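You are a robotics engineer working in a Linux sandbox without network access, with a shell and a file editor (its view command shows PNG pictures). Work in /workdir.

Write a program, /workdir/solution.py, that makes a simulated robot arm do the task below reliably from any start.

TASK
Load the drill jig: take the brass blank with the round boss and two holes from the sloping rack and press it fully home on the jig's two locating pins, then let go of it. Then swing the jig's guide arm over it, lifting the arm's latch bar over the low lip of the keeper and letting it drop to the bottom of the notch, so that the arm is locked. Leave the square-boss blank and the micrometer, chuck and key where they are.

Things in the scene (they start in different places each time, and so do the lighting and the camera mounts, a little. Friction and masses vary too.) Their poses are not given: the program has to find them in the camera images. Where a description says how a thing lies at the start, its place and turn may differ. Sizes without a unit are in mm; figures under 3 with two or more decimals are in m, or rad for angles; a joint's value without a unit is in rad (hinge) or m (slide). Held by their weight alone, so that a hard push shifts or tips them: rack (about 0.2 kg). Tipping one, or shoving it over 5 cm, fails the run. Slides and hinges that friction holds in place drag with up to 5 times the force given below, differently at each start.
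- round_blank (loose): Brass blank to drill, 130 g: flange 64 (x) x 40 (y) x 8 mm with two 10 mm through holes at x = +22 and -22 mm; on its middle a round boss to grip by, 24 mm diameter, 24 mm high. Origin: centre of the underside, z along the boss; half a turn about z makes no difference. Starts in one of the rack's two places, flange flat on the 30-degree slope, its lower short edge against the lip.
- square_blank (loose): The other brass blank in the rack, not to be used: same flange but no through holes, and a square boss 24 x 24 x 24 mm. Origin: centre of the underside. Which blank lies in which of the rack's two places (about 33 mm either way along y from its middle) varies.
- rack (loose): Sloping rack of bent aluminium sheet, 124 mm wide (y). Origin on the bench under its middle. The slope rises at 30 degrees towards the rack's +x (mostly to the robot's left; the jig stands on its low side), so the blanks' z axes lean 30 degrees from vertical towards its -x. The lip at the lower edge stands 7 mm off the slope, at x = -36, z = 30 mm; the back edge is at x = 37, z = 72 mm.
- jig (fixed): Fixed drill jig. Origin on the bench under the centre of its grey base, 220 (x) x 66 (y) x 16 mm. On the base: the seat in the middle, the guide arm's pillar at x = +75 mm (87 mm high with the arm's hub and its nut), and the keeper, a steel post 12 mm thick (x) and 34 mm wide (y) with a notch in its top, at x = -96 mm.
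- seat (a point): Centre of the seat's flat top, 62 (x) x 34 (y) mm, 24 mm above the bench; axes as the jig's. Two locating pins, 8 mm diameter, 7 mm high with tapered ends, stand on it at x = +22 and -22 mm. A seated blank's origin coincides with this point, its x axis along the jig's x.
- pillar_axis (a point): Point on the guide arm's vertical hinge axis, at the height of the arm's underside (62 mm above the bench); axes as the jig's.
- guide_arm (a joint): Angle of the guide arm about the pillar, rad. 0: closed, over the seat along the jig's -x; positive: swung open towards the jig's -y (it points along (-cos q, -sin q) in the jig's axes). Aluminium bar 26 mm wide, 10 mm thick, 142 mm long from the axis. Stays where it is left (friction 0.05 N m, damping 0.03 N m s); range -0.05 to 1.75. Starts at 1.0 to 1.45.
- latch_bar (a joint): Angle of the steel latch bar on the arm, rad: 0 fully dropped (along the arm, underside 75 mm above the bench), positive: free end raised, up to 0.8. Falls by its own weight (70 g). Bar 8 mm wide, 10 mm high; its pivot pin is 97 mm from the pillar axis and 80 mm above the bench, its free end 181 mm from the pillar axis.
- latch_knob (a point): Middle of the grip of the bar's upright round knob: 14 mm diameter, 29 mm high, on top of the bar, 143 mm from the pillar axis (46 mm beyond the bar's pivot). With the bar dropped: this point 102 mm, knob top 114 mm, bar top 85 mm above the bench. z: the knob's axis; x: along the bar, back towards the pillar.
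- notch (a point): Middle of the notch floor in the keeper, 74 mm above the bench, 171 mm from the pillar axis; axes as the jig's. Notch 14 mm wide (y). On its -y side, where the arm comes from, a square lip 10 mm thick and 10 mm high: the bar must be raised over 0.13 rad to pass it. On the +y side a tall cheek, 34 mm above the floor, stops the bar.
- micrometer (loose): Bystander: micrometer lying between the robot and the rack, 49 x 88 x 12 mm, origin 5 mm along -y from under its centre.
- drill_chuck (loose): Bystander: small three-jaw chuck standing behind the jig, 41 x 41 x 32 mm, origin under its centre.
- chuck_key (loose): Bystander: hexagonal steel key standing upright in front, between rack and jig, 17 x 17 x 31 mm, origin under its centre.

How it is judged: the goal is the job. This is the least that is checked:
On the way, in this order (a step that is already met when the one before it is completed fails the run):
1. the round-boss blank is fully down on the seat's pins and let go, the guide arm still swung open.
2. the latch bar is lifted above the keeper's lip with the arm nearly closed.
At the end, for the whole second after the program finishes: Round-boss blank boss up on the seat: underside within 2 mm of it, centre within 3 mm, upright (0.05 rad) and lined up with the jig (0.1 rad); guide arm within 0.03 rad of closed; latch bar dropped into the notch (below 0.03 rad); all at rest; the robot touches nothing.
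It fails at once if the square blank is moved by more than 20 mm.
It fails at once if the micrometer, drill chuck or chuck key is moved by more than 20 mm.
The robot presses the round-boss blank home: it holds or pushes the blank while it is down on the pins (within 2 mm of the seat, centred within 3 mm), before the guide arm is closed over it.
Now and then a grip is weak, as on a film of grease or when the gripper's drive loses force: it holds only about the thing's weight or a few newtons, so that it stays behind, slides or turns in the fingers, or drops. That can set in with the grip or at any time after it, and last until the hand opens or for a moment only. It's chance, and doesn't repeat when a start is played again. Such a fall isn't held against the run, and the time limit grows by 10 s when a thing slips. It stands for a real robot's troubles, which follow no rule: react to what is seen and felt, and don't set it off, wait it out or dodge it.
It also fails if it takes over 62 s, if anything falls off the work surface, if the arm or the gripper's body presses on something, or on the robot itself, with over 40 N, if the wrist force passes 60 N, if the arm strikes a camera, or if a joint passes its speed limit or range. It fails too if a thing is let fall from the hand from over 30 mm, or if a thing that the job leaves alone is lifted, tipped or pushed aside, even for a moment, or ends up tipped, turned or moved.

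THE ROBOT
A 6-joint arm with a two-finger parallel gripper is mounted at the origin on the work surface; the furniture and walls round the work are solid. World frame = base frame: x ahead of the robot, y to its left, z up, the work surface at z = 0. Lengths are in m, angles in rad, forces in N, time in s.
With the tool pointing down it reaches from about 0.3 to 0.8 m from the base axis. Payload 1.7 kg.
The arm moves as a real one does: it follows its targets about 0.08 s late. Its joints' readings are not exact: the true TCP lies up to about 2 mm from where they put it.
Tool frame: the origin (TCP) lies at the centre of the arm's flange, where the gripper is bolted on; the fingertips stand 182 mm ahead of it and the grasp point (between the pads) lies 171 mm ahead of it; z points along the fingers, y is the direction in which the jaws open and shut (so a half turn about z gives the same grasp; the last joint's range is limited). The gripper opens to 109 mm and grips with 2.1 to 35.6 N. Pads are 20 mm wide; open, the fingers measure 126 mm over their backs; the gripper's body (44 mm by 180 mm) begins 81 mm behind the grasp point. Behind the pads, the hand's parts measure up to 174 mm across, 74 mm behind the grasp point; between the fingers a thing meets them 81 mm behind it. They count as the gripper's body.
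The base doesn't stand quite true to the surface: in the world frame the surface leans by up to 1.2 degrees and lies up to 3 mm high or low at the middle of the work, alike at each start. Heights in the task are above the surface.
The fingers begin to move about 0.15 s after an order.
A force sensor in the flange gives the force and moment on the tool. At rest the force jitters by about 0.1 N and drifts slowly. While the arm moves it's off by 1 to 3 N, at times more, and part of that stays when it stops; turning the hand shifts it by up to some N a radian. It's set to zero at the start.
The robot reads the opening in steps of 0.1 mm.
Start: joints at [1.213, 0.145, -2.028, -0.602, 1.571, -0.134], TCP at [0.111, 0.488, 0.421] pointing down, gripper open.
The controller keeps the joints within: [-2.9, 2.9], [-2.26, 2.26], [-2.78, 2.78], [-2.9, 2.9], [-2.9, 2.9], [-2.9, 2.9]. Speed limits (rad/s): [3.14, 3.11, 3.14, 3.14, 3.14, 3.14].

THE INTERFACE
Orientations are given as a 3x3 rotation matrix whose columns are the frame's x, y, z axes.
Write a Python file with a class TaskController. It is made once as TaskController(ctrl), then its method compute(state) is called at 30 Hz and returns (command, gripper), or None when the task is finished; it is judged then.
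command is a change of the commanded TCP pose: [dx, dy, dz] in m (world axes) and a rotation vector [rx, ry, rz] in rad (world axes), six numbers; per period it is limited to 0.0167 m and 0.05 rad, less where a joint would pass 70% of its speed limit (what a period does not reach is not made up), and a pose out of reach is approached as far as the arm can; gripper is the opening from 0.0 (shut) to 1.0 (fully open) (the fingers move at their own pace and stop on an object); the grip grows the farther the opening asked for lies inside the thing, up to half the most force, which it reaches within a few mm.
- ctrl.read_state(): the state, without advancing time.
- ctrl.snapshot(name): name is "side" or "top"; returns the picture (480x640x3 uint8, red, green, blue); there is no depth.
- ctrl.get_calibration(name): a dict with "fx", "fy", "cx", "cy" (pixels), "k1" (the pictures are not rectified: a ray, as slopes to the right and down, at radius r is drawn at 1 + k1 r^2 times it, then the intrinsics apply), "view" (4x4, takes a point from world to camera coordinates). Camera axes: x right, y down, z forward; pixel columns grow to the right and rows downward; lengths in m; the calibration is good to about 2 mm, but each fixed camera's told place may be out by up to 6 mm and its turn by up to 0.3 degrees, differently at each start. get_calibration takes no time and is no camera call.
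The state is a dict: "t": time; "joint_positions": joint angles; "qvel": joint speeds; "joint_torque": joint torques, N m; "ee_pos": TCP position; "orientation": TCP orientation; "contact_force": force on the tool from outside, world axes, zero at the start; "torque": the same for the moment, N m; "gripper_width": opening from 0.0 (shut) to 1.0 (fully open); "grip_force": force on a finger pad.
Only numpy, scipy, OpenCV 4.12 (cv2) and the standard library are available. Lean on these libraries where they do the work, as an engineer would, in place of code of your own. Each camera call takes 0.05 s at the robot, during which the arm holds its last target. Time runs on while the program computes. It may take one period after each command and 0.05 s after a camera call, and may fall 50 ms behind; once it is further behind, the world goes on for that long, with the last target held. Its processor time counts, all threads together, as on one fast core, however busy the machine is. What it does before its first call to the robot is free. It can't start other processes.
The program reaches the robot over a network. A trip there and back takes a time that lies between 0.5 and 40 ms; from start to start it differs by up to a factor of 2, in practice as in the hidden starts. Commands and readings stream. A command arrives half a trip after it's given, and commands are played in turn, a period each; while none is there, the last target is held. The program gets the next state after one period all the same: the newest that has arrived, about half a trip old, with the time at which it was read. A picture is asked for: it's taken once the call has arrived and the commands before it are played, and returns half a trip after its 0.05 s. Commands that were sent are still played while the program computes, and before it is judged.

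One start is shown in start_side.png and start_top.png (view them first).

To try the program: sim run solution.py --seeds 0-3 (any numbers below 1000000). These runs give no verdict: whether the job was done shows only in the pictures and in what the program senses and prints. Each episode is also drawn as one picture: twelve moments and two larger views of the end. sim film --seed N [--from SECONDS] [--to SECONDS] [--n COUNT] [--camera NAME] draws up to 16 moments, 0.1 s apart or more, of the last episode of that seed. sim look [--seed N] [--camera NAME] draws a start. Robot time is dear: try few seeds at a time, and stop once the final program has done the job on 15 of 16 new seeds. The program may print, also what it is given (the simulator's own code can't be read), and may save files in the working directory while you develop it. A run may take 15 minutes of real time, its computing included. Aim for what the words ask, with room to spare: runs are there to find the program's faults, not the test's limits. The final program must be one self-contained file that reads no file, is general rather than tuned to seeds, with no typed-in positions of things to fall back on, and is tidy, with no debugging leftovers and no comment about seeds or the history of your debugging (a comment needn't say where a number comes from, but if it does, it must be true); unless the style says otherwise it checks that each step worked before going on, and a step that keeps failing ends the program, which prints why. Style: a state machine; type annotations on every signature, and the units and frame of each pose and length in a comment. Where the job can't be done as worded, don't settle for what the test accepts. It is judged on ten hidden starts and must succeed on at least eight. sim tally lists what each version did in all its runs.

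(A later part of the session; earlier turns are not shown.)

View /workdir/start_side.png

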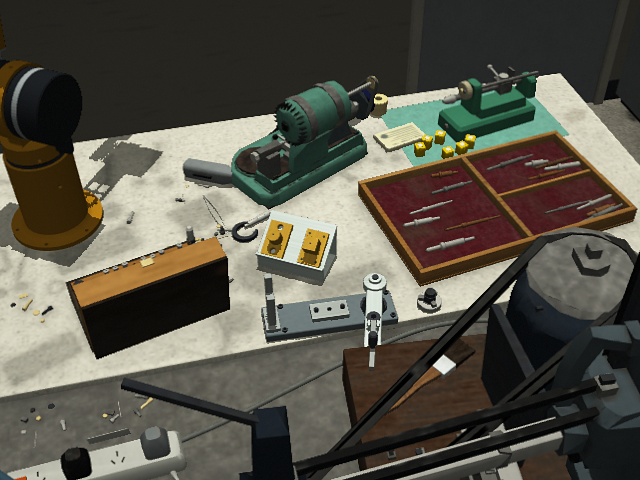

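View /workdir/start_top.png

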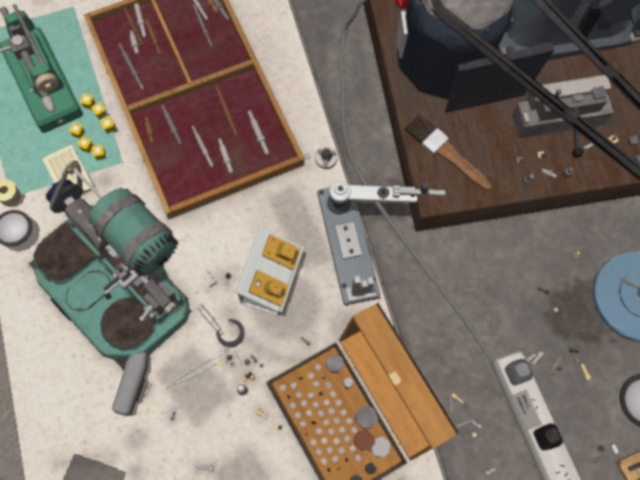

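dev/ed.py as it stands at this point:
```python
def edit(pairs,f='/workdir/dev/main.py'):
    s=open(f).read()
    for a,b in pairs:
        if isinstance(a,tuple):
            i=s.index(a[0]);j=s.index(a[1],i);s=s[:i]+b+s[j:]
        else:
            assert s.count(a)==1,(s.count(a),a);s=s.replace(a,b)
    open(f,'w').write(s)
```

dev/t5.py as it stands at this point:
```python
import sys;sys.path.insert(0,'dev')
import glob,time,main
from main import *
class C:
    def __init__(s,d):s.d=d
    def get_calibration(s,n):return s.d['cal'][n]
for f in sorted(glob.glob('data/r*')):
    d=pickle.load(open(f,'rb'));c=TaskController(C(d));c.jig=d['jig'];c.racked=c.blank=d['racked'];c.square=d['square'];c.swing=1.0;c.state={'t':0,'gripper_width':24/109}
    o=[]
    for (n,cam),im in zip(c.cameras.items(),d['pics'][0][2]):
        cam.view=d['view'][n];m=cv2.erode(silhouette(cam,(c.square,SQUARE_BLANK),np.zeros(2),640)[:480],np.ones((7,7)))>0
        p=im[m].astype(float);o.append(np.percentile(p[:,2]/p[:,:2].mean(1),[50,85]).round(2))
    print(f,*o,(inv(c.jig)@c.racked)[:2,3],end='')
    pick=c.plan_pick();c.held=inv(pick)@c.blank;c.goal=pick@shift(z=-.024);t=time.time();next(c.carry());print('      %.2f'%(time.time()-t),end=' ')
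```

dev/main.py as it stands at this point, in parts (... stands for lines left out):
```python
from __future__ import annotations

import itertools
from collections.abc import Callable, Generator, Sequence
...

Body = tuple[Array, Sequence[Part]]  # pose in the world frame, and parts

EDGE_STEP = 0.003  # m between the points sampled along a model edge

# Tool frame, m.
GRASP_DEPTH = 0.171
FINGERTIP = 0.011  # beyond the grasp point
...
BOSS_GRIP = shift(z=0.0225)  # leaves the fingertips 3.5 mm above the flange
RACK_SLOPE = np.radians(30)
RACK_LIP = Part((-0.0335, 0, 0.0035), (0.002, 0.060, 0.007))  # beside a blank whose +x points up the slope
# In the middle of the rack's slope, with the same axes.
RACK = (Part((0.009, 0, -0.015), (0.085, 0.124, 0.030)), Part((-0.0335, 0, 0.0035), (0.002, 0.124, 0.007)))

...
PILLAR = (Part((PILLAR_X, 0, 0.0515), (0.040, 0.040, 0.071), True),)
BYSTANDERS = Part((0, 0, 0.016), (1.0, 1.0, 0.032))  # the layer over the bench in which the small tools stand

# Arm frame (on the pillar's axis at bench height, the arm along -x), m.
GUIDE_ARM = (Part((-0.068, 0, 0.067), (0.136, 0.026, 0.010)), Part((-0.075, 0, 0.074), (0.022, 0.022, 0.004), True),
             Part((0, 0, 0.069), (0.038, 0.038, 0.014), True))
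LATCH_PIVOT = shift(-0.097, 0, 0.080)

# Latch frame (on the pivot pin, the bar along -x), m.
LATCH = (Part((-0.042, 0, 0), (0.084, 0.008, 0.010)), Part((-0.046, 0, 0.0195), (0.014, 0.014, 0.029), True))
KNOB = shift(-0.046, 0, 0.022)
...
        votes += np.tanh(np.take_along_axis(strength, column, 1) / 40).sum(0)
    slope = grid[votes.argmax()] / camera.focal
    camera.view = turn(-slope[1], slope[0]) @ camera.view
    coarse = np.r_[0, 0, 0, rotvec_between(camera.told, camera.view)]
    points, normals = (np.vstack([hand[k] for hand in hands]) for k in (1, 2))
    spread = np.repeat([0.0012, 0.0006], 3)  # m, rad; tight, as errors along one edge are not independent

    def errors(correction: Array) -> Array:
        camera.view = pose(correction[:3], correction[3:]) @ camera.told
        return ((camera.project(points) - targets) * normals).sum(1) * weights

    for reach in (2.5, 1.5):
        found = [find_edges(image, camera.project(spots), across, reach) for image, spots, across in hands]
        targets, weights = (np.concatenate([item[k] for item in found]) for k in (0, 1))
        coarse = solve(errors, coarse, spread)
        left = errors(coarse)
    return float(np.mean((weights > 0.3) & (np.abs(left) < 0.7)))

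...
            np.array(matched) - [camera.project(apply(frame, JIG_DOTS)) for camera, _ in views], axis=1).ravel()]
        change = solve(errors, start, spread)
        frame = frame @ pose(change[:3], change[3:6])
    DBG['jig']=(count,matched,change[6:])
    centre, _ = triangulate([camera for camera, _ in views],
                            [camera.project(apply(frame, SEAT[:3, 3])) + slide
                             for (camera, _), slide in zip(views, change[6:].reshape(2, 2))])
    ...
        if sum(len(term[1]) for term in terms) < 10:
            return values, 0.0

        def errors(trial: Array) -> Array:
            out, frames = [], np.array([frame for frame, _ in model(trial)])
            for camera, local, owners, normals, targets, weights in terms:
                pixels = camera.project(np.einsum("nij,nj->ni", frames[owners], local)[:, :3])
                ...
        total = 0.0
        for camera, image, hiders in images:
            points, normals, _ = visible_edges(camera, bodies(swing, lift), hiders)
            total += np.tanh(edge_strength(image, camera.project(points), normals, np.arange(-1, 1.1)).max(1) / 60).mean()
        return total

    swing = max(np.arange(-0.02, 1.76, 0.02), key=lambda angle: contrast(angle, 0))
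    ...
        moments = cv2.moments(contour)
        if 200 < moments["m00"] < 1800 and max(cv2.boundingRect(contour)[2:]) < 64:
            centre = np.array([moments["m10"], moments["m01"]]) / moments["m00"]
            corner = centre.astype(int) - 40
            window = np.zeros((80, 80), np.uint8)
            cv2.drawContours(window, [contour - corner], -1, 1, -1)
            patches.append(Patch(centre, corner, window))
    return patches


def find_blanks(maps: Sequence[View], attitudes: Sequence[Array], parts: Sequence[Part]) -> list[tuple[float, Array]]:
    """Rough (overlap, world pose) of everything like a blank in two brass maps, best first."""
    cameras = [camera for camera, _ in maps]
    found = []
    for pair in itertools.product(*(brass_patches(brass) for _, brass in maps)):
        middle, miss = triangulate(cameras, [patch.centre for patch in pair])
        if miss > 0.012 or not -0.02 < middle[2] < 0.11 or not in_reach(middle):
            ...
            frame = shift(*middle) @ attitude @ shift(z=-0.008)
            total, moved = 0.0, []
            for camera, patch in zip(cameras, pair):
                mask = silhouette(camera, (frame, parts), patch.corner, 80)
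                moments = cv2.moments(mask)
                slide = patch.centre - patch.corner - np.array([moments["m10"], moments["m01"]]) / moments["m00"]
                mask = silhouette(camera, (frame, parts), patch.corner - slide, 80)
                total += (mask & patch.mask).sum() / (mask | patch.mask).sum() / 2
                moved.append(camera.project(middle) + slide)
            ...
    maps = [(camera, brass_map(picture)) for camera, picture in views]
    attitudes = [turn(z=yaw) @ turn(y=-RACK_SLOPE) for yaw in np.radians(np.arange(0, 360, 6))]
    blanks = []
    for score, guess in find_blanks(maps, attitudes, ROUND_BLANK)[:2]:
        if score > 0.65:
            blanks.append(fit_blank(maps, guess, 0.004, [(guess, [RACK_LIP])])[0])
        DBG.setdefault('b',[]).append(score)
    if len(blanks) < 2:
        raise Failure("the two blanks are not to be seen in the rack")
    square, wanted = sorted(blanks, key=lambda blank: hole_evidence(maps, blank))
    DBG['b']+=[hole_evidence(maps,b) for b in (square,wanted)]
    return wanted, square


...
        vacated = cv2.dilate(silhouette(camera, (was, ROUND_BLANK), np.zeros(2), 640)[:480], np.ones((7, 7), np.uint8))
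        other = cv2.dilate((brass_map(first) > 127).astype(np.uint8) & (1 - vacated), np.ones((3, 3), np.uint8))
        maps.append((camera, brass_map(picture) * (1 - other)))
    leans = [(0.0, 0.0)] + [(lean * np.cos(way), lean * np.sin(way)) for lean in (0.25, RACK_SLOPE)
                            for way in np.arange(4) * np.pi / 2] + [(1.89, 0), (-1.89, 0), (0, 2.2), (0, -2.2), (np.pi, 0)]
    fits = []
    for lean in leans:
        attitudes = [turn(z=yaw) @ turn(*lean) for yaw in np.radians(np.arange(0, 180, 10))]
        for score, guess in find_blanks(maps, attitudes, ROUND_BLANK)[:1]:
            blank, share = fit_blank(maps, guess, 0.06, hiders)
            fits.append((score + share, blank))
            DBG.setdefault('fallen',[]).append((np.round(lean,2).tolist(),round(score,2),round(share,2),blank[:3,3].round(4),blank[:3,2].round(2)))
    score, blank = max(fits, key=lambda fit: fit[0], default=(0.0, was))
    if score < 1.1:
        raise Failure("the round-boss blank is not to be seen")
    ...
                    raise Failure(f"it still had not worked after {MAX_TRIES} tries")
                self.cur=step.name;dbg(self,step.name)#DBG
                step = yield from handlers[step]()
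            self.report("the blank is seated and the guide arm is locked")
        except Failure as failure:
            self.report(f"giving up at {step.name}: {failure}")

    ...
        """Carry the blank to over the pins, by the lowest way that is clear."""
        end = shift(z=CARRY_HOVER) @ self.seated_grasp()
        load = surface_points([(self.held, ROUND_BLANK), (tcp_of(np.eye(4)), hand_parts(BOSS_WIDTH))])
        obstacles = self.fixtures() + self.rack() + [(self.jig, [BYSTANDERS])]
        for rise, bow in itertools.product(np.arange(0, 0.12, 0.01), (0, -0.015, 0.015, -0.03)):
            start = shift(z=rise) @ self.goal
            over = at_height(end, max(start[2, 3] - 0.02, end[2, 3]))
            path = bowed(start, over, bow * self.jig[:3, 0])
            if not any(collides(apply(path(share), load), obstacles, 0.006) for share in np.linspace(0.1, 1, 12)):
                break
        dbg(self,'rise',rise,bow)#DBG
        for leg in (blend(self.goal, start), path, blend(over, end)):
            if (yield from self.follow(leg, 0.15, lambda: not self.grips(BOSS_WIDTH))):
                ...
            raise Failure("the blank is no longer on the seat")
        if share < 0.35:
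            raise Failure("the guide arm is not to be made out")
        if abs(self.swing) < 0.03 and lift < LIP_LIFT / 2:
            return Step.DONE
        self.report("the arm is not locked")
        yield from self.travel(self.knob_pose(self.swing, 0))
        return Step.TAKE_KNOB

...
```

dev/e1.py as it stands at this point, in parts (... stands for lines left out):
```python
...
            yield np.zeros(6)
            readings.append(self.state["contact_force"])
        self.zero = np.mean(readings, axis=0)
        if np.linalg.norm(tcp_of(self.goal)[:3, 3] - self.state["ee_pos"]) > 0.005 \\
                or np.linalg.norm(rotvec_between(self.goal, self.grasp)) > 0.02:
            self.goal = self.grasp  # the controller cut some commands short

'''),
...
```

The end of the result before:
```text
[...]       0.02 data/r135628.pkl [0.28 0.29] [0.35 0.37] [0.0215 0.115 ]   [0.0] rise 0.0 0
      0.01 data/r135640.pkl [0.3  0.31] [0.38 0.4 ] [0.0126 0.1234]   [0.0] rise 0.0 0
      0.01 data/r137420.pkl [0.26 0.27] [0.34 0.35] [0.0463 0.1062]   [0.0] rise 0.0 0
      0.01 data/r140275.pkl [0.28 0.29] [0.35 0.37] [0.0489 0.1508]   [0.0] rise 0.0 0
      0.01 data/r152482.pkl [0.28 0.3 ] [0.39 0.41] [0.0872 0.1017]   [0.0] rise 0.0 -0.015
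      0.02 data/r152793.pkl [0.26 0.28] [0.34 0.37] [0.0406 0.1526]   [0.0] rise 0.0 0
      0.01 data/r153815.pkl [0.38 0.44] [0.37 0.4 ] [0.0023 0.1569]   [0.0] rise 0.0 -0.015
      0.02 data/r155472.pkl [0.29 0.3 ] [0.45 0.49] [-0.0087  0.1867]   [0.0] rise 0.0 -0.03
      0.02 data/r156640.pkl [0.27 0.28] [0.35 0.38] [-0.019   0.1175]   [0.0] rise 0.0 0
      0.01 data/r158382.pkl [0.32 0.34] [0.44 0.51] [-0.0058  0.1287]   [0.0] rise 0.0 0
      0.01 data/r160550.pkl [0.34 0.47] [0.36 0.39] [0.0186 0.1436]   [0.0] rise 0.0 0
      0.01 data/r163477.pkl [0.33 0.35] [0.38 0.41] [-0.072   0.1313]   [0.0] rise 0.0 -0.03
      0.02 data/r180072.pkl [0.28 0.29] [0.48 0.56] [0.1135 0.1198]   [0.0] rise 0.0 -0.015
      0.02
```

```bash
cd /workdir; cat > dev/e5.py <<'E'
from ed import edit
edit([
('''        obstacles = self.fixtures() + self.rack() + [(self.jig, [BYSTANDERS])]
        for rise, bow in itertools.product(np.arange(0, 0.12, 0.01), (0, -0.015, 0.015, -0.03)):
''','''        obstacles = self.fixtures() + [(self.jig, [BYSTANDERS])]
        detours = itertools.product(np.arange(0, 0.12, 0.01), (0, -0.015, 0.015, -0.03))  # m up, m along the jig
        for rise, bow in sorted(detours, key=lambda detour: detour[0] + abs(detour[1])):
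'''),
('''            if not any(collides(apply(path(share), load), obstacles, 0.006) for share in np.linspace(0.1, 1, 12)):
                break
''','''            swept = np.vstack([apply(path(share), load) for share in np.linspace(0.1, 1, 12)])
            if not collides(swept, obstacles, 0.006) and not collides(swept, self.rack(), 0.012):
                break
        else:
            raise Failure("there is no clear way to the seat")
'''),
("from __future__ import annotations\n",'''"""Load the drill jig: seat the round-boss blank on the pins, then close and latch the guide arm.

Both cameras are calibrated on the hand. The jig, its arm and the blanks are then found by
fitting models to the pictures, and the last millimetres of each contact are felt.

Units are m, rad, N and s. A pose is a 4x4 matrix that takes points from a frame into its
parent. The world frame is the robot's base frame. The grasp frame has the tool's axes and
lies between the pads.
"""
from __future__ import annotations
'''),
("    DBG['jig']=(count,matched,change[6:])\n",""),
("        DBG.setdefault('b',[]).append(score)\n","        DBG.setdefault('b',[]).append(score)#DBG\n"),
("for b in (square,wanted)]\n","for b in (square,wanted)]#DBG\n"),
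("blank[:3,2].round(2)))\n","blank[:3,2].round(2)))#DBG\n"),
("def find_blanks(maps: Sequence[View], attitudes: Sequence[Array], parts: Sequence[Part])","def find_blanks(maps: Sequence[View], attitudes: Sequence[Array])"),
('in two brass maps, best first."""','in two brass maps, best first.\n\n    `attitudes` are the rotations (world frame) to try.\n    """'),
("silhouette(camera, (frame, parts), patch.corner, 80)","silhouette(camera, (frame, ROUND_BLANK), patch.corner, WINDOW)"),
("silhouette(camera, (frame, parts), patch.corner - slide, 80)","silhouette(camera, (frame, ROUND_BLANK), patch.corner - slide, WINDOW)"),
("centre.astype(int) - 40","centre.astype(int) - WINDOW // 2"),("np.zeros((80, 80), np.uint8)","np.zeros((WINDOW, WINDOW), np.uint8)"),
("find_blanks(maps, attitudes, ROUND_BLANK)[:2]","find_blanks(maps, attitudes)[:2]"),("find_blanks(maps, attitudes, ROUND_BLANK)[:1]","find_blanks(maps, attitudes)[:1]"),
("EDGE_STEP = 0.003  # m between the points sampled along a model edge\n","EDGE_STEP = 0.003  # m between the points sampled along a model edge\nWINDOW = 80        # px, side of the picture window round a blank\n"),
('''    leans = [(0.0, 0.0)] + [(lean * np.cos(way), lean * np.sin(way)) for lean in (0.25, RACK_SLOPE)
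                            for way in np.arange(4) * np.pi / 2] + [(1.89, 0), (-1.89, 0), (0, 2.2), (0, -2.2), (np.pi, 0)]
''','''    # Rotation vectors (rad, blank frame): upright, propped on something, on a long or a short edge, upside down.
    leans = [(0.0, 0.0)]
    leans += [lean * np.array(way) for lean in (0.25, RACK_SLOPE) for way in ((1, 0), (-1, 0), (0, 1), (0, -1))]
    leans += [(1.89, 0), (-1.89, 0), (0, 2.27), (0, -2.27), (np.pi, 0)]
'''),
('''            total += np.tanh(edge_strength(image, camera.project(points), normals, np.arange(-1, 1.1)).max(1) / 60).mean()
''','''            strength = edge_strength(image, camera.project(points), normals, np.arange(-1, 1.1))
            total += np.tanh(strength.max(1) / 60).mean()
'''),
('''            self.report("the blank is seated and the guide arm is locked")
''',''),
('''        if abs(self.swing) < 0.03 and lift < LIP_LIFT / 2:
            return Step.DONE
''','''        if abs(self.swing) < 0.03 and lift < LIP_LIFT / 2:
            self.report(f"blank seated and arm locked (arm seen at {self.swing:.3f} rad, bar at {lift:.3f} rad)")
            return Step.DONE
'''),
('''        if np.linalg.norm(tcp_of(self.goal)[:3, 3] - self.state["ee_pos"]) > 0.005 \\
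                or np.linalg.norm(rotvec_between(self.goal, self.grasp)) > 0.02:
''','''        lag = np.linalg.norm(tcp_of(self.goal)[:3, 3] - self.state["ee_pos"])
        if lag > 0.005 or np.linalg.norm(rotvec_between(self.goal, self.grasp)) > 0.02:
'''),
('''        coarse = solve(errors, coarse, spread)
        left = errors(coarse)''','''        correction = solve(errors, correction, spread)
        left = errors(correction)'''),
("    coarse = np.r_[0, 0, 0,","    correction = np.r_[0, 0, 0,"),
('''    def errors(correction: Array) -> Array:
        camera.view = pose(correction[:3], correction[3:])''','''    def errors(trial: Array) -> Array:
        camera.view = pose(trial[:3], trial[3:])'''),
("# m, rad; tight,","# m and rad, camera frame; tight,"),
("# Arm frame (on the pillar's axis at bench height, the arm along -x), m.","# Arm frame (on the pillar's axis at bench height, the arm along -x), m: the arm, its drill bush and its hub."),
("# Latch frame (on the pivot pin, the bar along -x), m.","# Latch frame (on the pivot pin, the bar along -x), m: the bar and its knob."),
("# In the middle of the rack's slope, with the same axes.","# Frame of a racked blank moved sideways to the rack's middle, m: the slope and the lip."),
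])
E
cd dev; python3 e5.py; cd ..
cat > dev/fin.sh <<'E'
sed '/^#DBGBLOCK/,$d' dev/main.py | grep -v '#DBG$' | python3 -c "import sys;print(sys.stdin.read().rstrip())" > solution.py
E
sh dev/fin.sh; python3 dev/t5.py | grep -o "rise.*" | sort | uniq -c; grep -n "DBG\|dbg\|PICS" solution.py; awk 'length>120{print FILENAME": "FNR}' solution.py; wc -l solution.py; sed -n 1,200p solution.py
```

```bash
cd /workdir; sed -n '560,$p' solution.py
```

```text
      5 rise 0.0 -0.015
      6 rise 0.0 0
      2 rise 0.01 0
      4 rise 0.02 0
      2 rise 0.03 0
solution.py: 318
1125 solution.py
"""Load the drill jig: seat the round-boss blank on the pins, then close and latch the guide arm.

Both cameras are calibrated on the hand. The jig, its arm and the blanks are then found by
fitting models to the pictures, and the last millimetres of each contact are felt.

Units are m, rad, N and s. A pose is a 4x4 matrix that takes points from a frame into its
parent. The world frame is the robot's base frame. The grasp frame has the tool's axes and
lies between the pads.
"""
from __future__ import annotations

import itertools
from collections.abc import Callable, Generator, Sequence
from dataclasses import dataclass
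from enum import Enum, auto
from typing import Any

import cv2
import numpy as np
from scipy.optimize import least_squares
from scipy.spatial import KDTree
from scipy.spatial.distance import cdist
from scipy.spatial.transform import Rotation

Array = np.ndarray

cv2.setNumThreads(1)


class Failure(Exception):
    """The job cannot go on; the message says why."""


# ---------------------------------------------------------------- geometry

def pose(xyz: Sequence[float] = (0, 0, 0), rotvec: Sequence[float] = (0, 0, 0)) -> Array:
    """Pose from a translation (m) and a rotation vector (rad), both in the parent frame."""
    out = np.eye(4)
    out[:3, :3] = cv2.Rodrigues(np.array(rotvec, float))[0]
    out[:3, 3] = xyz
    return out


def shift(x: float = 0.0, y: float = 0.0, z: float = 0.0) -> Array:
    """Pure translation, m."""
    return pose((x, y, z))


def turn(x: float = 0.0, y: float = 0.0, z: float = 0.0) -> Array:
    """Pure rotation by a rotation vector, rad."""
    return pose(rotvec=(x, y, z))


def apply(frame: Array, points: Array | Sequence[float]) -> Array:
    """Take points (m) from a frame into its parent."""
    return np.asarray(points) @ frame[:3, :3].T + frame[:3, 3]


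def inv(frame: Array) -> Array:
    """Inverse of a pose."""
    return np.linalg.inv(frame)


def rotvec_between(start: Array, end: Array) -> Array:
    """Rotation vector (rad, parent axes) that turns one pose's axes into another's."""
    return Rotation.from_matrix(end[:3, :3] @ start[:3, :3].T).as_rotvec()


@dataclass(frozen=True)
class Part:
    """A box, or a cylinder along z, in the frame of the body it belongs to."""
    centre: tuple[float, float, float]  # m, body frame
    size: tuple[float, float, float]    # m, full extents along the body's axes
    cylinder: bool = False

    def edges(self, eye: Array) -> tuple[Array, Array]:
        """Points (m) and unit tangents along the edges, as seen from `eye`; all in the body frame."""
        half = np.array(self.size) / 2
        points, tangents, lines = [], [], []
        if self.cylinder:
            angle = np.linspace(0, 2 * np.pi, int(np.pi * self.size[0] / EDGE_STEP), endpoint=False)
            cos, sin = np.cos(angle), np.sin(angle)
            for side in (-1, 1):
                points.append(np.c_[cos, sin, np.full_like(cos, side)] * half)
                tangents.append(np.c_[-sin, cos, np.zeros_like(cos)])
                across = np.cross(eye - self.centre, (0, 0, side))
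                lines.append((2, across / np.linalg.norm(across) * half[0]))
        else:
            for axis, a, b in itertools.product(range(3), (-1, 1), (-1, 1)):
                lines.append((axis, np.roll((0, a, b), axis) * half))
        for axis, middle in lines:
            count = int(np.clip(self.size[axis] / EDGE_STEP, 1, 24))
            along = np.linspace(-half[axis], half[axis], count + 2)[1:-1]
            points.append(middle + np.outer(along, np.eye(3)[axis]))
            tangents.append(np.tile(np.eye(3)[axis], (count, 1)))
        return np.vstack(points) + self.centre, np.vstack(tangents)

    def crossed(self, eye: Array, points: Array, reach: float) -> Array:
        """Which sight lines from `eye` to `points` (m, body frame), `reach` times as long, cut the part."""
        half = np.array(self.size) / 2 - 2e-4
        start, ray = eye - self.centre, points - eye + 1e-12
        ends = np.stack([(-half - start) / ray, (half - start) / ray])
        near, far = ends.min(0).max(1), ends.max(0).min(1)
        if self.cylinder:
            square = (ray[:, :2] ** 2).sum(1)
            middle = -(ray[:, :2] @ start[:2]) / square
            chord = np.sqrt(np.maximum(middle ** 2 - (start[:2] @ start[:2] - half[0] ** 2) / square, 0))
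            near, far = np.maximum(near, middle - chord), np.minimum(far, middle + chord)
        return (near < far) & (near < reach)

    def holds(self, points: Array, margin: float) -> Array:
        """Which points (m, body frame) lie within `margin` (m) of the part."""
        offset, half = np.abs(points - self.centre), np.array(self.size) / 2 + margin
        inside = (offset < half).all(-1)
        return inside & (np.hypot(offset[..., 0], offset[..., 1]) < half[0]) if self.cylinder else inside

    def corners(self) -> Array:
        """Points (m, body frame) whose convex hull is the part."""
        angle = np.arange(16) * np.pi / 8
        ring = zip(np.cos(angle), np.sin(angle)) if self.cylinder else itertools.product((-1, 1), repeat=2)
        return np.array([(x, y, z) for x, y in ring for z in (-1, 1)]) * self.size / 2 + self.centre


Body = tuple[Array, Sequence[Part]]  # pose in the world frame, and parts

EDGE_STEP = 0.003  # m between the points sampled along a model edge
WINDOW = 80        # px, side of the picture window round a blank

# Tool frame, m.
GRASP_DEPTH = 0.171
FINGERTIP = 0.011  # beyond the grasp point
MAX_OPENING = 0.109
FLIP = turn(x=np.pi)  # from a thing's axes, z up, to those of the fingers on it, z down
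HAND_BODY = Part((0, 0, 0.041), (0.0425, 0.1796, 0.082))  # the orange housing, as measured in pictures
WRIST = Part((0, 0, -0.06), (0.060, 0.060, 0.120), True)

# Blank frame, m.
FLANGE = Part((0, 0, 0.004), (0.064, 0.040, 0.008))
ROUND_BLANK = (FLANGE, Part((0, 0, 0.020), (0.024, 0.024, 0.024), True))
SQUARE_BLANK = (FLANGE, Part((0, 0, 0.020), (0.024, 0.024, 0.024)))
HOLES = np.array([(0.022, 0, 0.004), (-0.022, 0, 0.004)])
BLANK_HEIGHT = 0.032
BOSS_WIDTH = 0.024
BOSS_GRIP = shift(z=0.0225)  # leaves the fingertips 3.5 mm above the flange
RACK_SLOPE = np.radians(30)
RACK_LIP = Part((-0.0335, 0, 0.0035), (0.002, 0.060, 0.007))  # beside a blank whose +x points up the slope
# Frame of a racked blank moved sideways to the rack's middle, m: the slope and the lip.
RACK = (Part((0.009, 0, -0.015), (0.085, 0.124, 0.030)), Part((-0.0335, 0, 0.0035), (0.002, 0.124, 0.007)))

# Jig frame, m.
SEAT = shift(z=0.024)
PIN_HEIGHT = 0.007
PILLAR_X = 0.075
# Dark dots: the seat's middle, the pins, the pillar's top, the base's screws (these measured in pictures).
JIG_DOTS = np.array([(0, 0, 0.025), (0.022, 0, 0.0265), (-0.022, 0, 0.0265), (PILLAR_X, 0, 0.086),
                     (-0.078, 0.027, 0.018), (-0.078, -0.027, 0.019), (0.102, 0.027, 0.018),
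                     (0.102, -0.027, 0.019)])
KEEPER = (Part((-0.096, 0, 0.045), (0.012, 0.034, 0.058)), Part((-0.096, -0.012, 0.079), (0.012, 0.010, 0.010)),
          Part((-0.096, 0.012, 0.091), (0.012, 0.010, 0.034)))
PILLAR = (Part((PILLAR_X, 0, 0.0515), (0.040, 0.040, 0.071), True),)
BYSTANDERS = Part((0, 0, 0.016), (1.0, 1.0, 0.032))  # the layer over the bench in which the small tools stand

# Arm frame (on the pillar's axis at bench height, the arm along -x), m: the arm, its drill bush and its hub.
GUIDE_ARM = (Part((-0.068, 0, 0.067), (0.136, 0.026, 0.010)), Part((-0.075, 0, 0.074), (0.022, 0.022, 0.004), True),
             Part((0, 0, 0.069), (0.038, 0.038, 0.014), True))
LATCH_PIVOT = shift(-0.097, 0, 0.080)

# Latch frame (on the pivot pin, the bar along -x), m: the bar and its knob.
LATCH = (Part((-0.042, 0, 0), (0.084, 0.008, 0.010)), Part((-0.046, 0, 0.0195), (0.014, 0.014, 0.029), True))
KNOB = shift(-0.046, 0, 0.022)
KNOB_WIDTH = 0.014

# Swing and lift angles, rad.
LIP_SWING = (0.02, 0.11)  # between these the bar is over the lip
LIP_LIFT = 0.13           # the bar lying on the lip
RAISED = 0.27             # clears the lip by 10 mm and still meets the tall cheek
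LIFT_SWING = 0.26         # where the bar is raised
NOTCH_PLAY = 0.021        # from pressing on the cheek to about the middle of the notch

RATE = 30                 # Hz
FAST = 0.4                # m/s
TURN_SPEED = 1.1          # rad/s
TOUCH_SPEED = 0.012       # m/s
TRAVEL_HEIGHT = 0.29      # m, world frame, of the grasp point: above the machines on the bench
BOSS_OPENING = 0.046      # m
KNOB_OPENING = 0.034      # m
SQUEEZE = 0.010           # m ordered inside a gripped thing
MAX_LEAN = 0.75           # rad, of the hand from the vertical
CARRY_HOVER = 0.022       # m above the seat, of the blank's underside on arrival: room for it to have slid
HOVER = PIN_HEIGHT + 0.004  # m above the seat, of the blank's underside
SEATED = 0.003            # m above the seat's seen height, below which the blank counts as down
SEAT_FORCE = 8.0          # N
PRESS_FORCE = 12.0        # N
SEARCH = [(0, 0), (0, 0.002), (0, -0.002), (0.002, 0), (-0.002, 0)]  # m, world frame, tried in turn at the pins
MAX_TRIES = 4


def arm_pose(jig: Array, swing: float) -> Array:
    """World pose of the guide arm at a swing angle (rad), given the jig's world pose."""
    return jig @ pose((PILLAR_X, 0, 0), (0, 0, swing))
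```

```text
        if score > 0.65:
            blanks.append(fit_blank(maps, guess, 0.004, [(guess, [RACK_LIP])])[0])
    if len(blanks) < 2:
        raise Failure("the two blanks are not to be seen in the rack")
    square, wanted = sorted(blanks, key=lambda blank: hole_evidence(maps, blank))
    return wanted, square


def fit_held_blank(camera: Camera, picture: Array, grasp: Array, held: Array,
                   hiders: Sequence[Body]) -> tuple[Array, float]:
    """Pose of the blank in the grasp frame, from one picture, and the share of its outline matched.

    The jaws centre the boss and square it to themselves. It can still slide between
    them, pitch about their axis and spin about its own; `held` is where it was last.
    """
    views = [(camera, brass_map(picture), hiders)]
    boss = apply(held, BOSS_GRIP[:3, 3]) * (1, 0, 1)
    pitch = np.arctan2(-held[0, 2], -held[2, 2])
    upright = turn(y=pitch) @ FLIP
    spin = rotvec_between(np.eye(4), inv(upright) @ held)[2]

    def placed(values: Array) -> Array:
        return (shift(*(boss + (values[0], 0, values[1]))) @ turn(y=values[2]) @ upright
                @ turn(z=spin + values[3]) @ inv(BOSS_GRIP))

    best = held, 0.0
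    for slide, tip, twist in itertools.product((0, 0.007, 0.014), (0, 0.3, -0.3), (0, 0.35, -0.35)):
        start = np.array([0, slide, tip, twist])
        change, share = fit_edges(views, lambda v: [(grasp @ placed(start + v), ROUND_BLANK)],
                                  np.array([0.003, 0.003, 0.03, 0.06]), (3, 2, 1.5), outline=True)
        if share > best[1]:
            best = placed(start + change), share
        if share > 0.8:
            break
    return best


def find_fallen_blank(views: Sequence[View], first_views: Sequence[View], was: Array, hiders: Sequence[Body]) -> Array:
    """World pose of the round-boss blank lying anyhow; `was` is its world pose in `first_views`."""
    maps = []
    for (camera, picture), (_, first) in zip(views, first_views):
        vacated = cv2.dilate(silhouette(camera, (was, ROUND_BLANK), np.zeros(2), 640)[:480], np.ones((7, 7), np.uint8))
        other = cv2.dilate((brass_map(first) > 127).astype(np.uint8) & (1 - vacated), np.ones((3, 3), np.uint8))
        maps.append((camera, brass_map(picture) * (1 - other)))
    # Rotation vectors (rad, blank frame): upright, propped on something, on a long or a short edge, upside down.
    leans = [(0.0, 0.0)]
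    leans += [lean * np.array(way) for lean in (0.25, RACK_SLOPE) for way in ((1, 0), (-1, 0), (0, 1), (0, -1))]
    leans += [(1.89, 0), (-1.89, 0), (0, 2.27), (0, -2.27), (np.pi, 0)]
    fits = []
    for lean in leans:
        attitudes = [turn(z=yaw) @ turn(*lean) for yaw in np.radians(np.arange(0, 180, 10))]
        for score, guess in find_blanks(maps, attitudes)[:1]:
            blank, share = fit_blank(maps, guess, 0.06, hiders)
            fits.append((score + share, blank))
    score, blank = max(fits, key=lambda fit: fit[0], default=(0.0, was))
    if score < 1.1:
        raise Failure("the round-boss blank is not to be seen")
    return fit_blank(maps, blank, 0.1, hiders)[0]


# ---------------------------------------------------------------- planning

def hand_parts(opening: float) -> list[Part]:
    """The hand in the tool frame, its jaws `opening` m apart."""
    parts = [HAND_BODY, Part((0, 0, 0.089), (0.030, opening + 0.066, 0.016))]
    for side in (-1, 1):
        parts += [Part((0, side * (opening / 2 + 0.0045), 0.162), (0.021, 0.009, 0.040)),
                  Part((0, side * (opening / 2 + 0.009), 0.120), (0.021, 0.016, 0.046))]
    return parts


def tcp_of(grasp: Array) -> Array:
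    """World pose of the TCP, given that of the grasp frame."""
    return grasp @ shift(z=-GRASP_DEPTH)


def blend(start: Array, end: Array) -> Callable[[float], Array]:
    """The straight path from one world pose to another, as a function on 0..1."""
    rotvec = rotvec_between(start, end)

    def path(share: float) -> Array:
        out = turn(*(share * rotvec)) @ start
        out[:3, 3] = start[:3, 3] + share * (end[:3, 3] - start[:3, 3])
        return out
    return path


def bowed(start: Array, end: Array, bow: Array) -> Callable[[float], Array]:
    """The path from one world pose to another whose middle is displaced by `bow` (m, world frame)."""
    straight = blend(start, end)
    return lambda share: shift(*(bow * np.sin(np.pi * share))) @ straight(share)


def at_height(frame: Array, height: float) -> Array:
    """A world pose moved vertically to a height, m."""
    return shift(z=height - frame[2, 3]) @ frame


def pointing_down(place: Array, yaw: float) -> Array:
    """World pose of the grasp frame at a place (m), the fingers down and its x axis at `yaw` (rad)."""
    return pose(place, (0, 0, yaw)) @ FLIP


def yaw_of(frame: Array) -> float:
    """Heading of a world pose's x axis, rad."""
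    return float(np.arctan2(frame[1, 0], frame[0, 0]))


def half_turn_for(grasp: Array) -> Array:
    """The half turn about z, or none, that keeps the last joint well inside its range at a grasp (world pose)."""
    heading = np.arctan2(grasp[1, 3], grasp[0, 3]) + 0.7
    return np.eye(4) if np.cos(yaw_of(grasp) - heading) > 0 else turn(z=np.pi)


def surface_points(bodies: Sequence[Body]) -> Array:
    """Points (m, in the bodies' parent frame) along the edges of bodies."""
    return np.vstack([apply(frame, part.edges(np.ones(3))[0]) for frame, parts in bodies for part in parts])


def collides(points: Array, obstacles: Sequence[Body], margin: float) -> bool:
    """Whether any point (m, world frame) comes within `margin` (m) of an obstacle."""
    return any(part.holds(apply(inv(frame), points), margin).any() for frame, parts in obstacles for part in parts)


# ----------------------------------------------------------- state machine

class Step(Enum):
    SURVEY = auto()
    GRASP = auto()
    CARRY = auto()
    INSERT = auto()
    PRESS = auto()
    REFIND_BLANK = auto()
    TAKE_KNOB = auto()
    CLOSE_ARM = auto()
    INSPECT = auto()
    DONE = auto()


Motion = Generator[Array, None, Any]  # yields one TCP command a period


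class TaskController:
    """Runs the steps; each is a generator that yields commands and returns the next step."""

    def __init__(self, ctrl: Any) -> None:
        self.ctrl = ctrl
        self.cameras = {name: Camera(ctrl.get_calibration(name)) for name in ("side", "top")}
        self.state: dict[str, Any] = {}
        self.goal = np.eye(4)         # world pose that the grasp frame is commanded to
        self.opening = MAX_OPENING    # m, commanded
        self.zero = np.zeros(3)       # N, world axes: the force reading with nothing touched
        self.first_views: list[View] = []
        self.jig = np.eye(4)          # world pose
        self.swing = 0.0              # rad, the guide arm's angle
        self.racked = np.eye(4)       # world pose of the round-boss blank at the start
        self.square = np.eye(4)       # world pose of the square-boss blank
        self.blank = np.eye(4)        # world pose of the round-boss blank where it last lay
        self.held = np.eye(4)         # pose of the blank in the grasp frame
        self.knob_grasp = np.eye(4)   # pose of the grasp frame in the latch frame
        self.program = self.run()

    def compute(self, state: dict[str, Any]) -> tuple[Array, float] | None:
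        """One control period."""
        self.state = state
        command = next(self.program, None)
        return None if command is None else (command, self.opening / MAX_OPENING)

    def run(self) -> Motion:
        """Go from step to step until the job is done or a step keeps failing."""
        handlers = {Step.SURVEY: self.survey, Step.GRASP: self.grasp_blank, Step.CARRY: self.carry,
                    Step.INSERT: self.insert, Step.PRESS: self.press, Step.REFIND_BLANK: self.refind_blank,
                    Step.TAKE_KNOB: self.take_knob, Step.CLOSE_ARM: self.close_arm, Step.INSPECT: self.inspect}
        tries = dict.fromkeys(handlers, 0)
        step = Step.SURVEY
        self.goal = self.grasp
        try:
            while step is not Step.DONE:
                tries[step] += 1
                if tries[step] > MAX_TRIES:
                    raise Failure(f"it still had not worked after {MAX_TRIES} tries")
                step = yield from handlers[step]()
        except Failure as failure:
            self.report(f"giving up at {step.name}: {failure}")

    def report(self, message: str) -> None:
        """Print a message with the time."""
        print(f"{self.state['t']:5.1f} s: {message}")

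    # Senses

    @property
    def grasp(self) -> Array:
        """Measured world pose of the grasp frame."""
        tcp = shift(*self.state["ee_pos"])
        tcp[:3, :3] = self.state["orientation"]
        return tcp @ shift(z=GRASP_DEPTH)

    @property
    def force(self) -> Array:
        """Force on the tool since the last settling, N, world axes."""
        return self.state["contact_force"] - self.zero

    def grips(self, width: float) -> bool:
        """Whether the jaws stand on something `width` m across."""
        return abs(self.state["gripper_width"] * MAX_OPENING - width) < 0.003

    def look(self) -> list[View]:
        """A picture from each camera."""
        views = [(camera, self.ctrl.snapshot(name)) for name, camera in self.cameras.items()]
        return views

    def fixtures(self) -> list[Body]:
        """The jig with its arm, as obstacles."""
        return [(self.jig, (*KEEPER, *PILLAR)), (arm_pose(self.jig, self.swing), GUIDE_ARM),
                (latch_pose(self.jig, self.swing, 0), LATCH)]

    def rack(self) -> list[Body]:
        """The rack with the square-boss blank, as obstacles."""
        across = np.sign(apply(inv(self.racked), self.square[:3, 3])[1]) * 0.033
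        return [(self.racked @ shift(y=across), RACK), (self.square, SQUARE_BLANK)]

    # Motions

    def command(self, target: Array) -> Array:
        """The command that takes the grasp frame to a world pose close by."""
        step = np.r_[tcp_of(target)[:3, 3] - tcp_of(self.goal)[:3, 3], rotvec_between(self.goal, target)]
        self.goal = target
        return step

    def wait(self, seconds: float) -> Motion:
        """Hold still."""
        for _ in range(round(seconds * RATE)):
            yield np.zeros(6)

    def settle(self) -> Motion:
        """Come to rest and take the force now felt as zero: the sensor's offset shifts as the hand moves."""
        yield from self.wait(0.2)
        readings = []
        for _ in range(3):
            yield np.zeros(6)
            readings.append(self.state["contact_force"])
        self.zero = np.mean(readings, axis=0)
        lag = np.linalg.norm(tcp_of(self.goal)[:3, 3] - self.state["ee_pos"])
        if lag > 0.005 or np.linalg.norm(rotvec_between(self.goal, self.grasp)) > 0.02:
            self.goal = self.grasp  # the controller cut some commands short

    def follow(self, path: Callable[[float], Array], speed: float,
               stop: Callable[[], bool] = lambda: False) -> Motion:
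        """Follow a path of world poses on 0..1 at up to `speed` m/s; return whether `stop` cut it short."""
        knots = [path(share) for share in np.linspace(0, 1, 7)]
        seconds = sum(max(np.linalg.norm(b[:3, 3] - a[:3, 3]) / speed,
                          np.linalg.norm(tcp_of(b)[:3, 3] - tcp_of(a)[:3, 3]) / FAST,
                          np.linalg.norm(rotvec_between(a, b)) / TURN_SPEED) for a, b in itertools.pairwise(knots))
        ramp = max(2, round(RATE * min(0.35, 0.6 * np.sqrt(seconds * speed / 0.1))))
        pace = np.convolve(np.ones(int(seconds * RATE) + 1), np.hanning(ramp + 2)[1:-1])
        for share in np.cumsum(pace) / pace.sum():
            if stop():
                return True
            yield self.command(path(share))
        return False

    def move(self, target: Array, speed: float = FAST, stop: Callable[[], bool] = lambda: False) -> Motion:
        """Move the grasp frame straight to a world pose; return whether `stop` cut it short."""
        return (yield from self.follow(blend(self.goal, target), speed, stop))

    def travel(self, target: Array) -> Motion:
        """Go up, round the base above the bench's clutter, to over a world pose."""
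        yield from self.move(at_height(self.goal, TRAVEL_HEIGHT))
        start, target = self.goal, at_height(target, TRAVEL_HEIGHT)
        sweep = np.arctan2(target[1, 3], target[0, 3]) - np.arctan2(start[1, 3], start[0, 3])
        straight, radial = blend(start, target), blend(start, turn(z=-sweep) @ target)
        yield from self.follow(lambda share: turn(z=share * sweep) @ radial(share), FAST)

    def stand_aside(self) -> Motion:
        """Take the arm out of both cameras' view of the work."""
        heading = np.arctan2(self.racked[1, 3], self.racked[0, 3]) + 0.5
        yield from self.travel(turn(z=heading) @ pointing_down(np.array([0.45, 0, 0]), 0.7))
        yield from self.settle()

    def set_jaws(self, opening: float) -> Motion:
        """Order an opening (m) and wait until the fingers have stopped."""
        self.opening = opening
        yield from self.wait(0.27)
        for _ in range(RATE):
            width = self.state["gripper_width"]
            yield from self.wait(0.07)
            if abs(self.state["gripper_width"] - width) < 0.002:
                break

    def touch_down(self, expected: float, force: float) -> Motion:
        """Sink onto something expected `expected` m below until it pushes back with `force` N; return whether it did.

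        In free air the hand is steered down its line against the joints' friction; in contact it yields sideways.
        """
        up, line = self.jig[:3, 2], self.goal[:3, 3]
        sunk, touched = 0.0, False
        while sunk < expected + 0.015:
            push, left = self.force @ up, expected + (self.grasp[:3, 3] - line) @ up
            if left < -0.005:
                break
            if push > force:
                return True
            touched = touched or np.linalg.norm(self.force) > 3.0
            drift = 3e-5 * self.force if touched else 0.1 * (line - self.grasp[:3, 3])
            drift = np.clip(drift - (drift @ up) * up, -1.5e-4, 1.5e-4)
            pace = 0.5 if push > 3.0 or left < 0.003 else 1.0
            sink = pace * TOUCH_SPEED / RATE
            sunk += sink
            yield self.command(shift(*(drift - sink * up)) @ self.goal)
        return False

    # Steps

    def survey(self) -> Motion:
        """Find everything, then find it again with the cameras calibrated on the hand."""
        self.first_views = self.look()
        self.jig = find_jig(self.first_views)
        self.racked, self.square = find_racked_blanks(self.first_views)
        over_seat = pointing_down(apply(self.jig, (0, 0, 0.15)), yaw_of(self.jig))
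        pick = self.racked @ BOSS_GRIP @ FLIP
        pick = pick @ half_turn_for(pick) @ shift(z=-0.07)
        over_seat = over_seat @ half_turn_for(over_seat)
        self.opening = BOSS_OPENING
        yield from self.travel(over_seat)
        shots = []
        for stand in (over_seat, at_height(blend(over_seat, pick)(0.55), over_seat[2, 3]), pick):
            yield from self.move(stand)
            yield from self.settle()
            shots.append((self.look(), tcp_of(self.grasp)))
        for index, (name, camera) in enumerate(self.cameras.items()):
            share = calibrate(camera, [(views[index][1], tcp) for views, tcp in shots])
            if share < 0.25:
                raise Failure(f"the hand is not to be made out in the {name} camera")
        self.jig = find_jig(self.first_views)
        self.swing = find_arm(self.first_views, self.jig)[0]
        self.racked, self.square = find_racked_blanks(self.first_views)
        self.blank = self.racked
        return Step.GRASP

    def plan_pick(self) -> Array:
        """World pose of the grasp frame on the boss: along its axis and across the flange, if there is room."""
        hand = surface_points([(tcp_of(np.eye(4)), hand_parts(BOSS_OPENING))])
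        obstacles = self.fixtures() + self.rack()
        for pitch, spin in itertools.product((0, 0.3, -0.3), (0, 0.4, -0.4, 0.8, -0.8, 1.2, -1.2, np.pi / 2)):
            pick = self.blank @ BOSS_GRIP @ shift(z=0.008 * abs(pitch)) @ turn(z=spin) @ turn(y=pitch) @ FLIP
            if -pick[2, 2] > np.cos(MAX_LEAN) and not any(
                    collides(apply(pick @ shift(z=-back), hand), obstacles, 0.003) for back in (0, 0.015, 0.03, 0.06)):
                return pick @ half_turn_for(pick)
        raise Failure("the blank lies where the fingers cannot get at its boss")

    def grasp_blank(self) -> Motion:
        """Grip the boss and lift the blank so far that, had it stayed behind, the jaws would shut."""
        pick = self.plan_pick()
        self.opening = BOSS_OPENING
        yield from self.move(pick @ shift(z=-0.035))
        yield from self.settle()
        if (yield from self.move(pick, 0.05, lambda: np.linalg.norm(self.force) > 6)):
            self.report("the fingers met something on the way to the boss")
            return Step.REFIND_BLANK
        yield from self.set_jaws(BOSS_WIDTH - SQUEEZE)
        if not self.grips(BOSS_WIDTH):
            self.report("the jaws missed the boss")
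            return Step.REFIND_BLANK
        self.held = inv(pick) @ self.blank
        yield from self.move(self.goal @ shift(z=-0.024), 0.08)
        yield from self.wait(0.2)
        if not self.grips(BOSS_WIDTH):
            self.report("the blank stayed behind")
            return Step.REFIND_BLANK
        return Step.CARRY

    def seated_grasp(self) -> Array:
        """World pose of the grasp frame that puts the blank, as it is held, on the seat."""
        seat = self.jig @ SEAT
        options = [seat @ turn(z=angle) @ inv(self.held) for angle in (0, np.pi)]
        return min(options, key=lambda option: np.abs(half_turn_for(option) - np.eye(4)).sum())

    def carry(self) -> Motion:
        """Carry the blank to over the pins, by the lowest way that is clear."""
        end = shift(z=CARRY_HOVER) @ self.seated_grasp()
        load = surface_points([(self.held, ROUND_BLANK), (tcp_of(np.eye(4)), hand_parts(BOSS_WIDTH))])
        obstacles = self.fixtures() + [(self.jig, [BYSTANDERS])]
        detours = itertools.product(np.arange(0, 0.12, 0.01), (0, -0.015, 0.015, -0.03))  # m up, m along the jig
        for rise, bow in sorted(detours, key=lambda detour: detour[0] + abs(detour[1])):
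            start = shift(z=rise) @ self.goal
            over = at_height(end, max(start[2, 3] - 0.02, end[2, 3]))
            path = bowed(start, over, bow * self.jig[:3, 0])
            swept = np.vstack([apply(path(share), load) for share in np.linspace(0.1, 1, 12)])
            if not collides(swept, obstacles, 0.006) and not collides(swept, self.rack(), 0.012):
                break
        else:
            raise Failure("there is no clear way to the seat")
        for leg in (blend(self.goal, start), path, blend(over, end)):
            if (yield from self.follow(leg, 0.15, lambda: not self.grips(BOSS_WIDTH))):
                self.report("the blank slipped out of the fingers")
                return Step.REFIND_BLANK
        return Step.INSERT

    def line_up(self, offset: tuple[float, float]) -> Motion:
        """Hold the blank just over the pins, `offset` m (world frame) aside, by sight; return whether it is there."""
        for attempt in range(4):
            yield from self.settle()
            hiders = self.fixtures() + [(tcp_of(self.grasp), hand_parts(BOSS_WIDTH))]
            picture = self.ctrl.snapshot("side")
            held, share = fit_held_blank(self.cameras["side"], picture, self.grasp, self.held, hiders)
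            if share < 0.55 or not self.grips(BOSS_WIDTH):
                return False
            moved = np.abs(apply(held, HOLES) - apply(self.held, HOLES)).max()
            self.held = held
            yield from self.move(shift(*offset, HOVER) @ self.seated_grasp(), 0.05)
            if attempt > 0 and moved < 0.0015:
                break
        yield from self.settle()
        return self.grips(BOSS_WIDTH)

    def insert(self) -> Motion:
        """Lower the blank onto the pins, feeling round for them if need be."""
        for offset in SEARCH:
            if not (yield from self.line_up(offset)):
                self.report("the blank is not in the fingers as it should be")
                return Step.REFIND_BLANK
            yield from self.touch_down(HOVER, SEAT_FORCE)
            place = apply(inv(self.jig @ SEAT), (self.grasp @ self.held)[:3, 3])
            if place[2] < SEATED:
                yield from self.set_jaws(BOSS_OPENING - 0.008)
                yield from self.move(shift(z=0.034) @ self.goal, 0.15)
                return Step.PRESS
            self.report("the blank stands on the pins")
            yield from self.move(shift(z=HOVER - place[2]) @ self.goal, 0.05)
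        self.report("the holes do not find the pins")
        return Step.REFIND_BLANK

    def on_seat(self, blank: Array) -> bool:
        """Whether a blank seen at a world pose is down on the pins, as far as the cameras can tell."""
        local = inv(self.jig @ SEAT) @ blank
        return bool(np.abs(local[:3, 3]).max() < SEATED and abs(local[1, 0]) < 0.1 and local[2, 2] > np.cos(0.06))

    def seen_on_seat(self, views: Sequence[View], hiders: Sequence[Body]) -> bool:
        """Whether pictures show the blank down on the pins."""
        maps = [(camera, brass_map(picture)) for camera, picture in views]
        blank, share = fit_blank(maps, self.jig @ SEAT, 0.01, hiders)
        return share > 0.5 and self.on_seat(blank)

    def press(self) -> Motion:
        """Push on the boss with the shut fingers; their height, and a picture, show whether the blank is home."""
        top = self.jig @ SEAT @ shift(z=BLANK_HEIGHT + FINGERTIP) @ FLIP
        top = top @ half_turn_for(top)
        self.opening = 0.0
        yield from self.move(shift(z=HOVER) @ top, 0.2)
        yield from self.set_jaws(0.0)
        yield from self.settle()
        touched = yield from self.touch_down(HOVER, PRESS_FORCE)
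        height = self.grasp[2, 3] - top[2, 3]
        yield from self.move(shift(z=0.05) @ top, 0.2)
        yield from self.wait(0.1)
        hiders = self.fixtures() + [(tcp_of(self.grasp), hand_parts(0.0))]
        if not touched or height > SEATED or not self.seen_on_seat(self.look()[:1], hiders):
            self.report("the blank is not down on the seat")
            return Step.REFIND_BLANK
        return Step.TAKE_KNOB

    def refind_blank(self) -> Motion:
        """Put down whatever is still held, stand aside and see where the blank lies."""
        yield from self.settle()
        if self.grips(BOSS_WIDTH):
            yield from self.touch_down(0.04, 3.0)
            yield from self.set_jaws(BOSS_OPENING)
        yield from self.move(self.goal @ shift(z=-0.04), 0.15)
        self.opening = BOSS_OPENING
        yield from self.stand_aside()
        self.blank = find_fallen_blank(self.look(), self.first_views, self.racked, self.fixtures() + self.rack())
        pick = self.plan_pick()
        yield from self.travel(pointing_down(pick[:3, 3], yaw_of(pick)))
        if self.on_seat(self.blank):
            return Step.PRESS
        yield from self.move(pick @ shift(z=-0.08))
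        return Step.GRASP

    def knob_pose(self, swing: float, lift: float) -> Array:
        """World pose of the grasp frame on the knob, at a swing and a lift angle (rad)."""
        return latch_pose(self.jig, swing, lift) @ self.knob_grasp

    def measured_swing(self) -> float:
        """The guide arm's angle (rad), from where the hand holds the knob."""
        x, y, _ = apply(inv(self.jig), self.grasp[:3, 3])
        return float(np.arctan2(-y, PILLAR_X - x))

    def resting_lift(self) -> float:
        """The latch bar's angle (rad) when it is not held: it lies on the lip if it is over it."""
        return LIP_LIFT if LIP_SWING[0] < self.swing < LIP_SWING[1] else 0.0

    def take_knob(self) -> Motion:
        """Grip the knob from above, the jaws across the bar."""
        self.knob_grasp = KNOB @ FLIP
        self.knob_grasp = self.knob_grasp @ half_turn_for(self.knob_pose(0.6, 0))
        knob = self.knob_pose(self.swing, self.resting_lift())
        above = knob @ shift(z=-0.04)
        self.opening = KNOB_OPENING
        yield from self.move(at_height(self.goal, max(self.goal[2, 3], above[2, 3])))
        yield from self.move(above)
        yield from self.settle()
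        blocked = yield from self.move(knob, 0.08, lambda: np.linalg.norm(self.force) > 8)
        if not blocked:
            yield from self.set_jaws(KNOB_WIDTH - SQUEEZE)
        if blocked or not self.grips(KNOB_WIDTH):
            self.report("the jaws missed the knob")
            return Step.INSPECT
        return Step.CLOSE_ARM

    def swing_to(self, swing: float, lift: float, speed: float, stop: Callable[[], bool] = lambda: False) -> Motion:
        """Swing the arm by its knob to an angle, the bar at `lift` (rad); return whether `stop` or a slip ended it."""
        start = self.swing

        def path(share: float) -> Array:
            self.swing = start + share * (swing - start)
            return self.knob_pose(self.swing, lift)

        return (yield from self.follow(path, speed, lambda: stop() or not self.grips(KNOB_WIDTH)))

    def resistance(self) -> float:
        """The force against closing the arm, N."""
        return float(-self.force @ arm_pose(self.jig, self.swing)[:3, 1])

    def tilt_latch(self, start: float, end: float) -> Motion:
        """Turn the bar about its pivot from one angle to another (rad), the hand turning with it."""
        yield from self.follow(lambda share: self.knob_pose(self.swing, start + share * (end - start)), 0.03)

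    def close_arm(self) -> Motion:
        """Swing the arm in, lift the bar over the lip, feel for the tall cheek and lower the bar into the notch."""
        lift = self.resting_lift()
        if not lift and (yield from self.swing_to(LIFT_SWING, 0, 0.13)):
            self.report("the knob slipped out of the fingers")
            return Step.INSPECT
        yield from self.tilt_latch(lift, RAISED)
        yield from self.settle()
        stopped = yield from self.swing_to(0.015, RAISED, 0.03, lambda: self.resistance() > 8)
        if not stopped:
            yield from self.settle()
            stopped = yield from self.swing_to(-0.09, RAISED, 0.008, lambda: self.resistance() > 4)
        reached = self.measured_swing()
        if stopped and reached < 0.01 and self.grips(KNOB_WIDTH):
            yield from self.swing_to(min(reached + NOTCH_PLAY, 0.0), RAISED, 0.02)
            yield from self.tilt_latch(RAISED, 0.02)
        else:
            self.report("the bar did not get as far as the cheek")
            yield from self.swing_to(reached + 0.01, RAISED, 0.02)
        return Step.INSPECT

    def inspect(self) -> Motion:
        """Let go, stand aside, and check the arm, the bar and the blank by sight."""
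        yield from self.set_jaws(KNOB_OPENING)
        yield from self.move(self.goal @ shift(z=-0.04), 0.15)
        yield from self.stand_aside()
        views = self.look()
        self.swing, lift, share = find_arm(views, self.jig)
        if not self.seen_on_seat(views, self.fixtures()):
            raise Failure("the blank is no longer on the seat")
        if share < 0.35:
            raise Failure("the guide arm is not to be made out")
        if abs(self.swing) < 0.03 and lift < LIP_LIFT / 2:
            self.report(f"blank seated and arm locked (arm seen at {self.swing:.3f} rad, bar at {lift:.3f} rad)")
            return Step.DONE
        self.report("the arm is not locked")
        yield from self.travel(self.knob_pose(self.swing, 0))
        return Step.TAKE_KNOB
```

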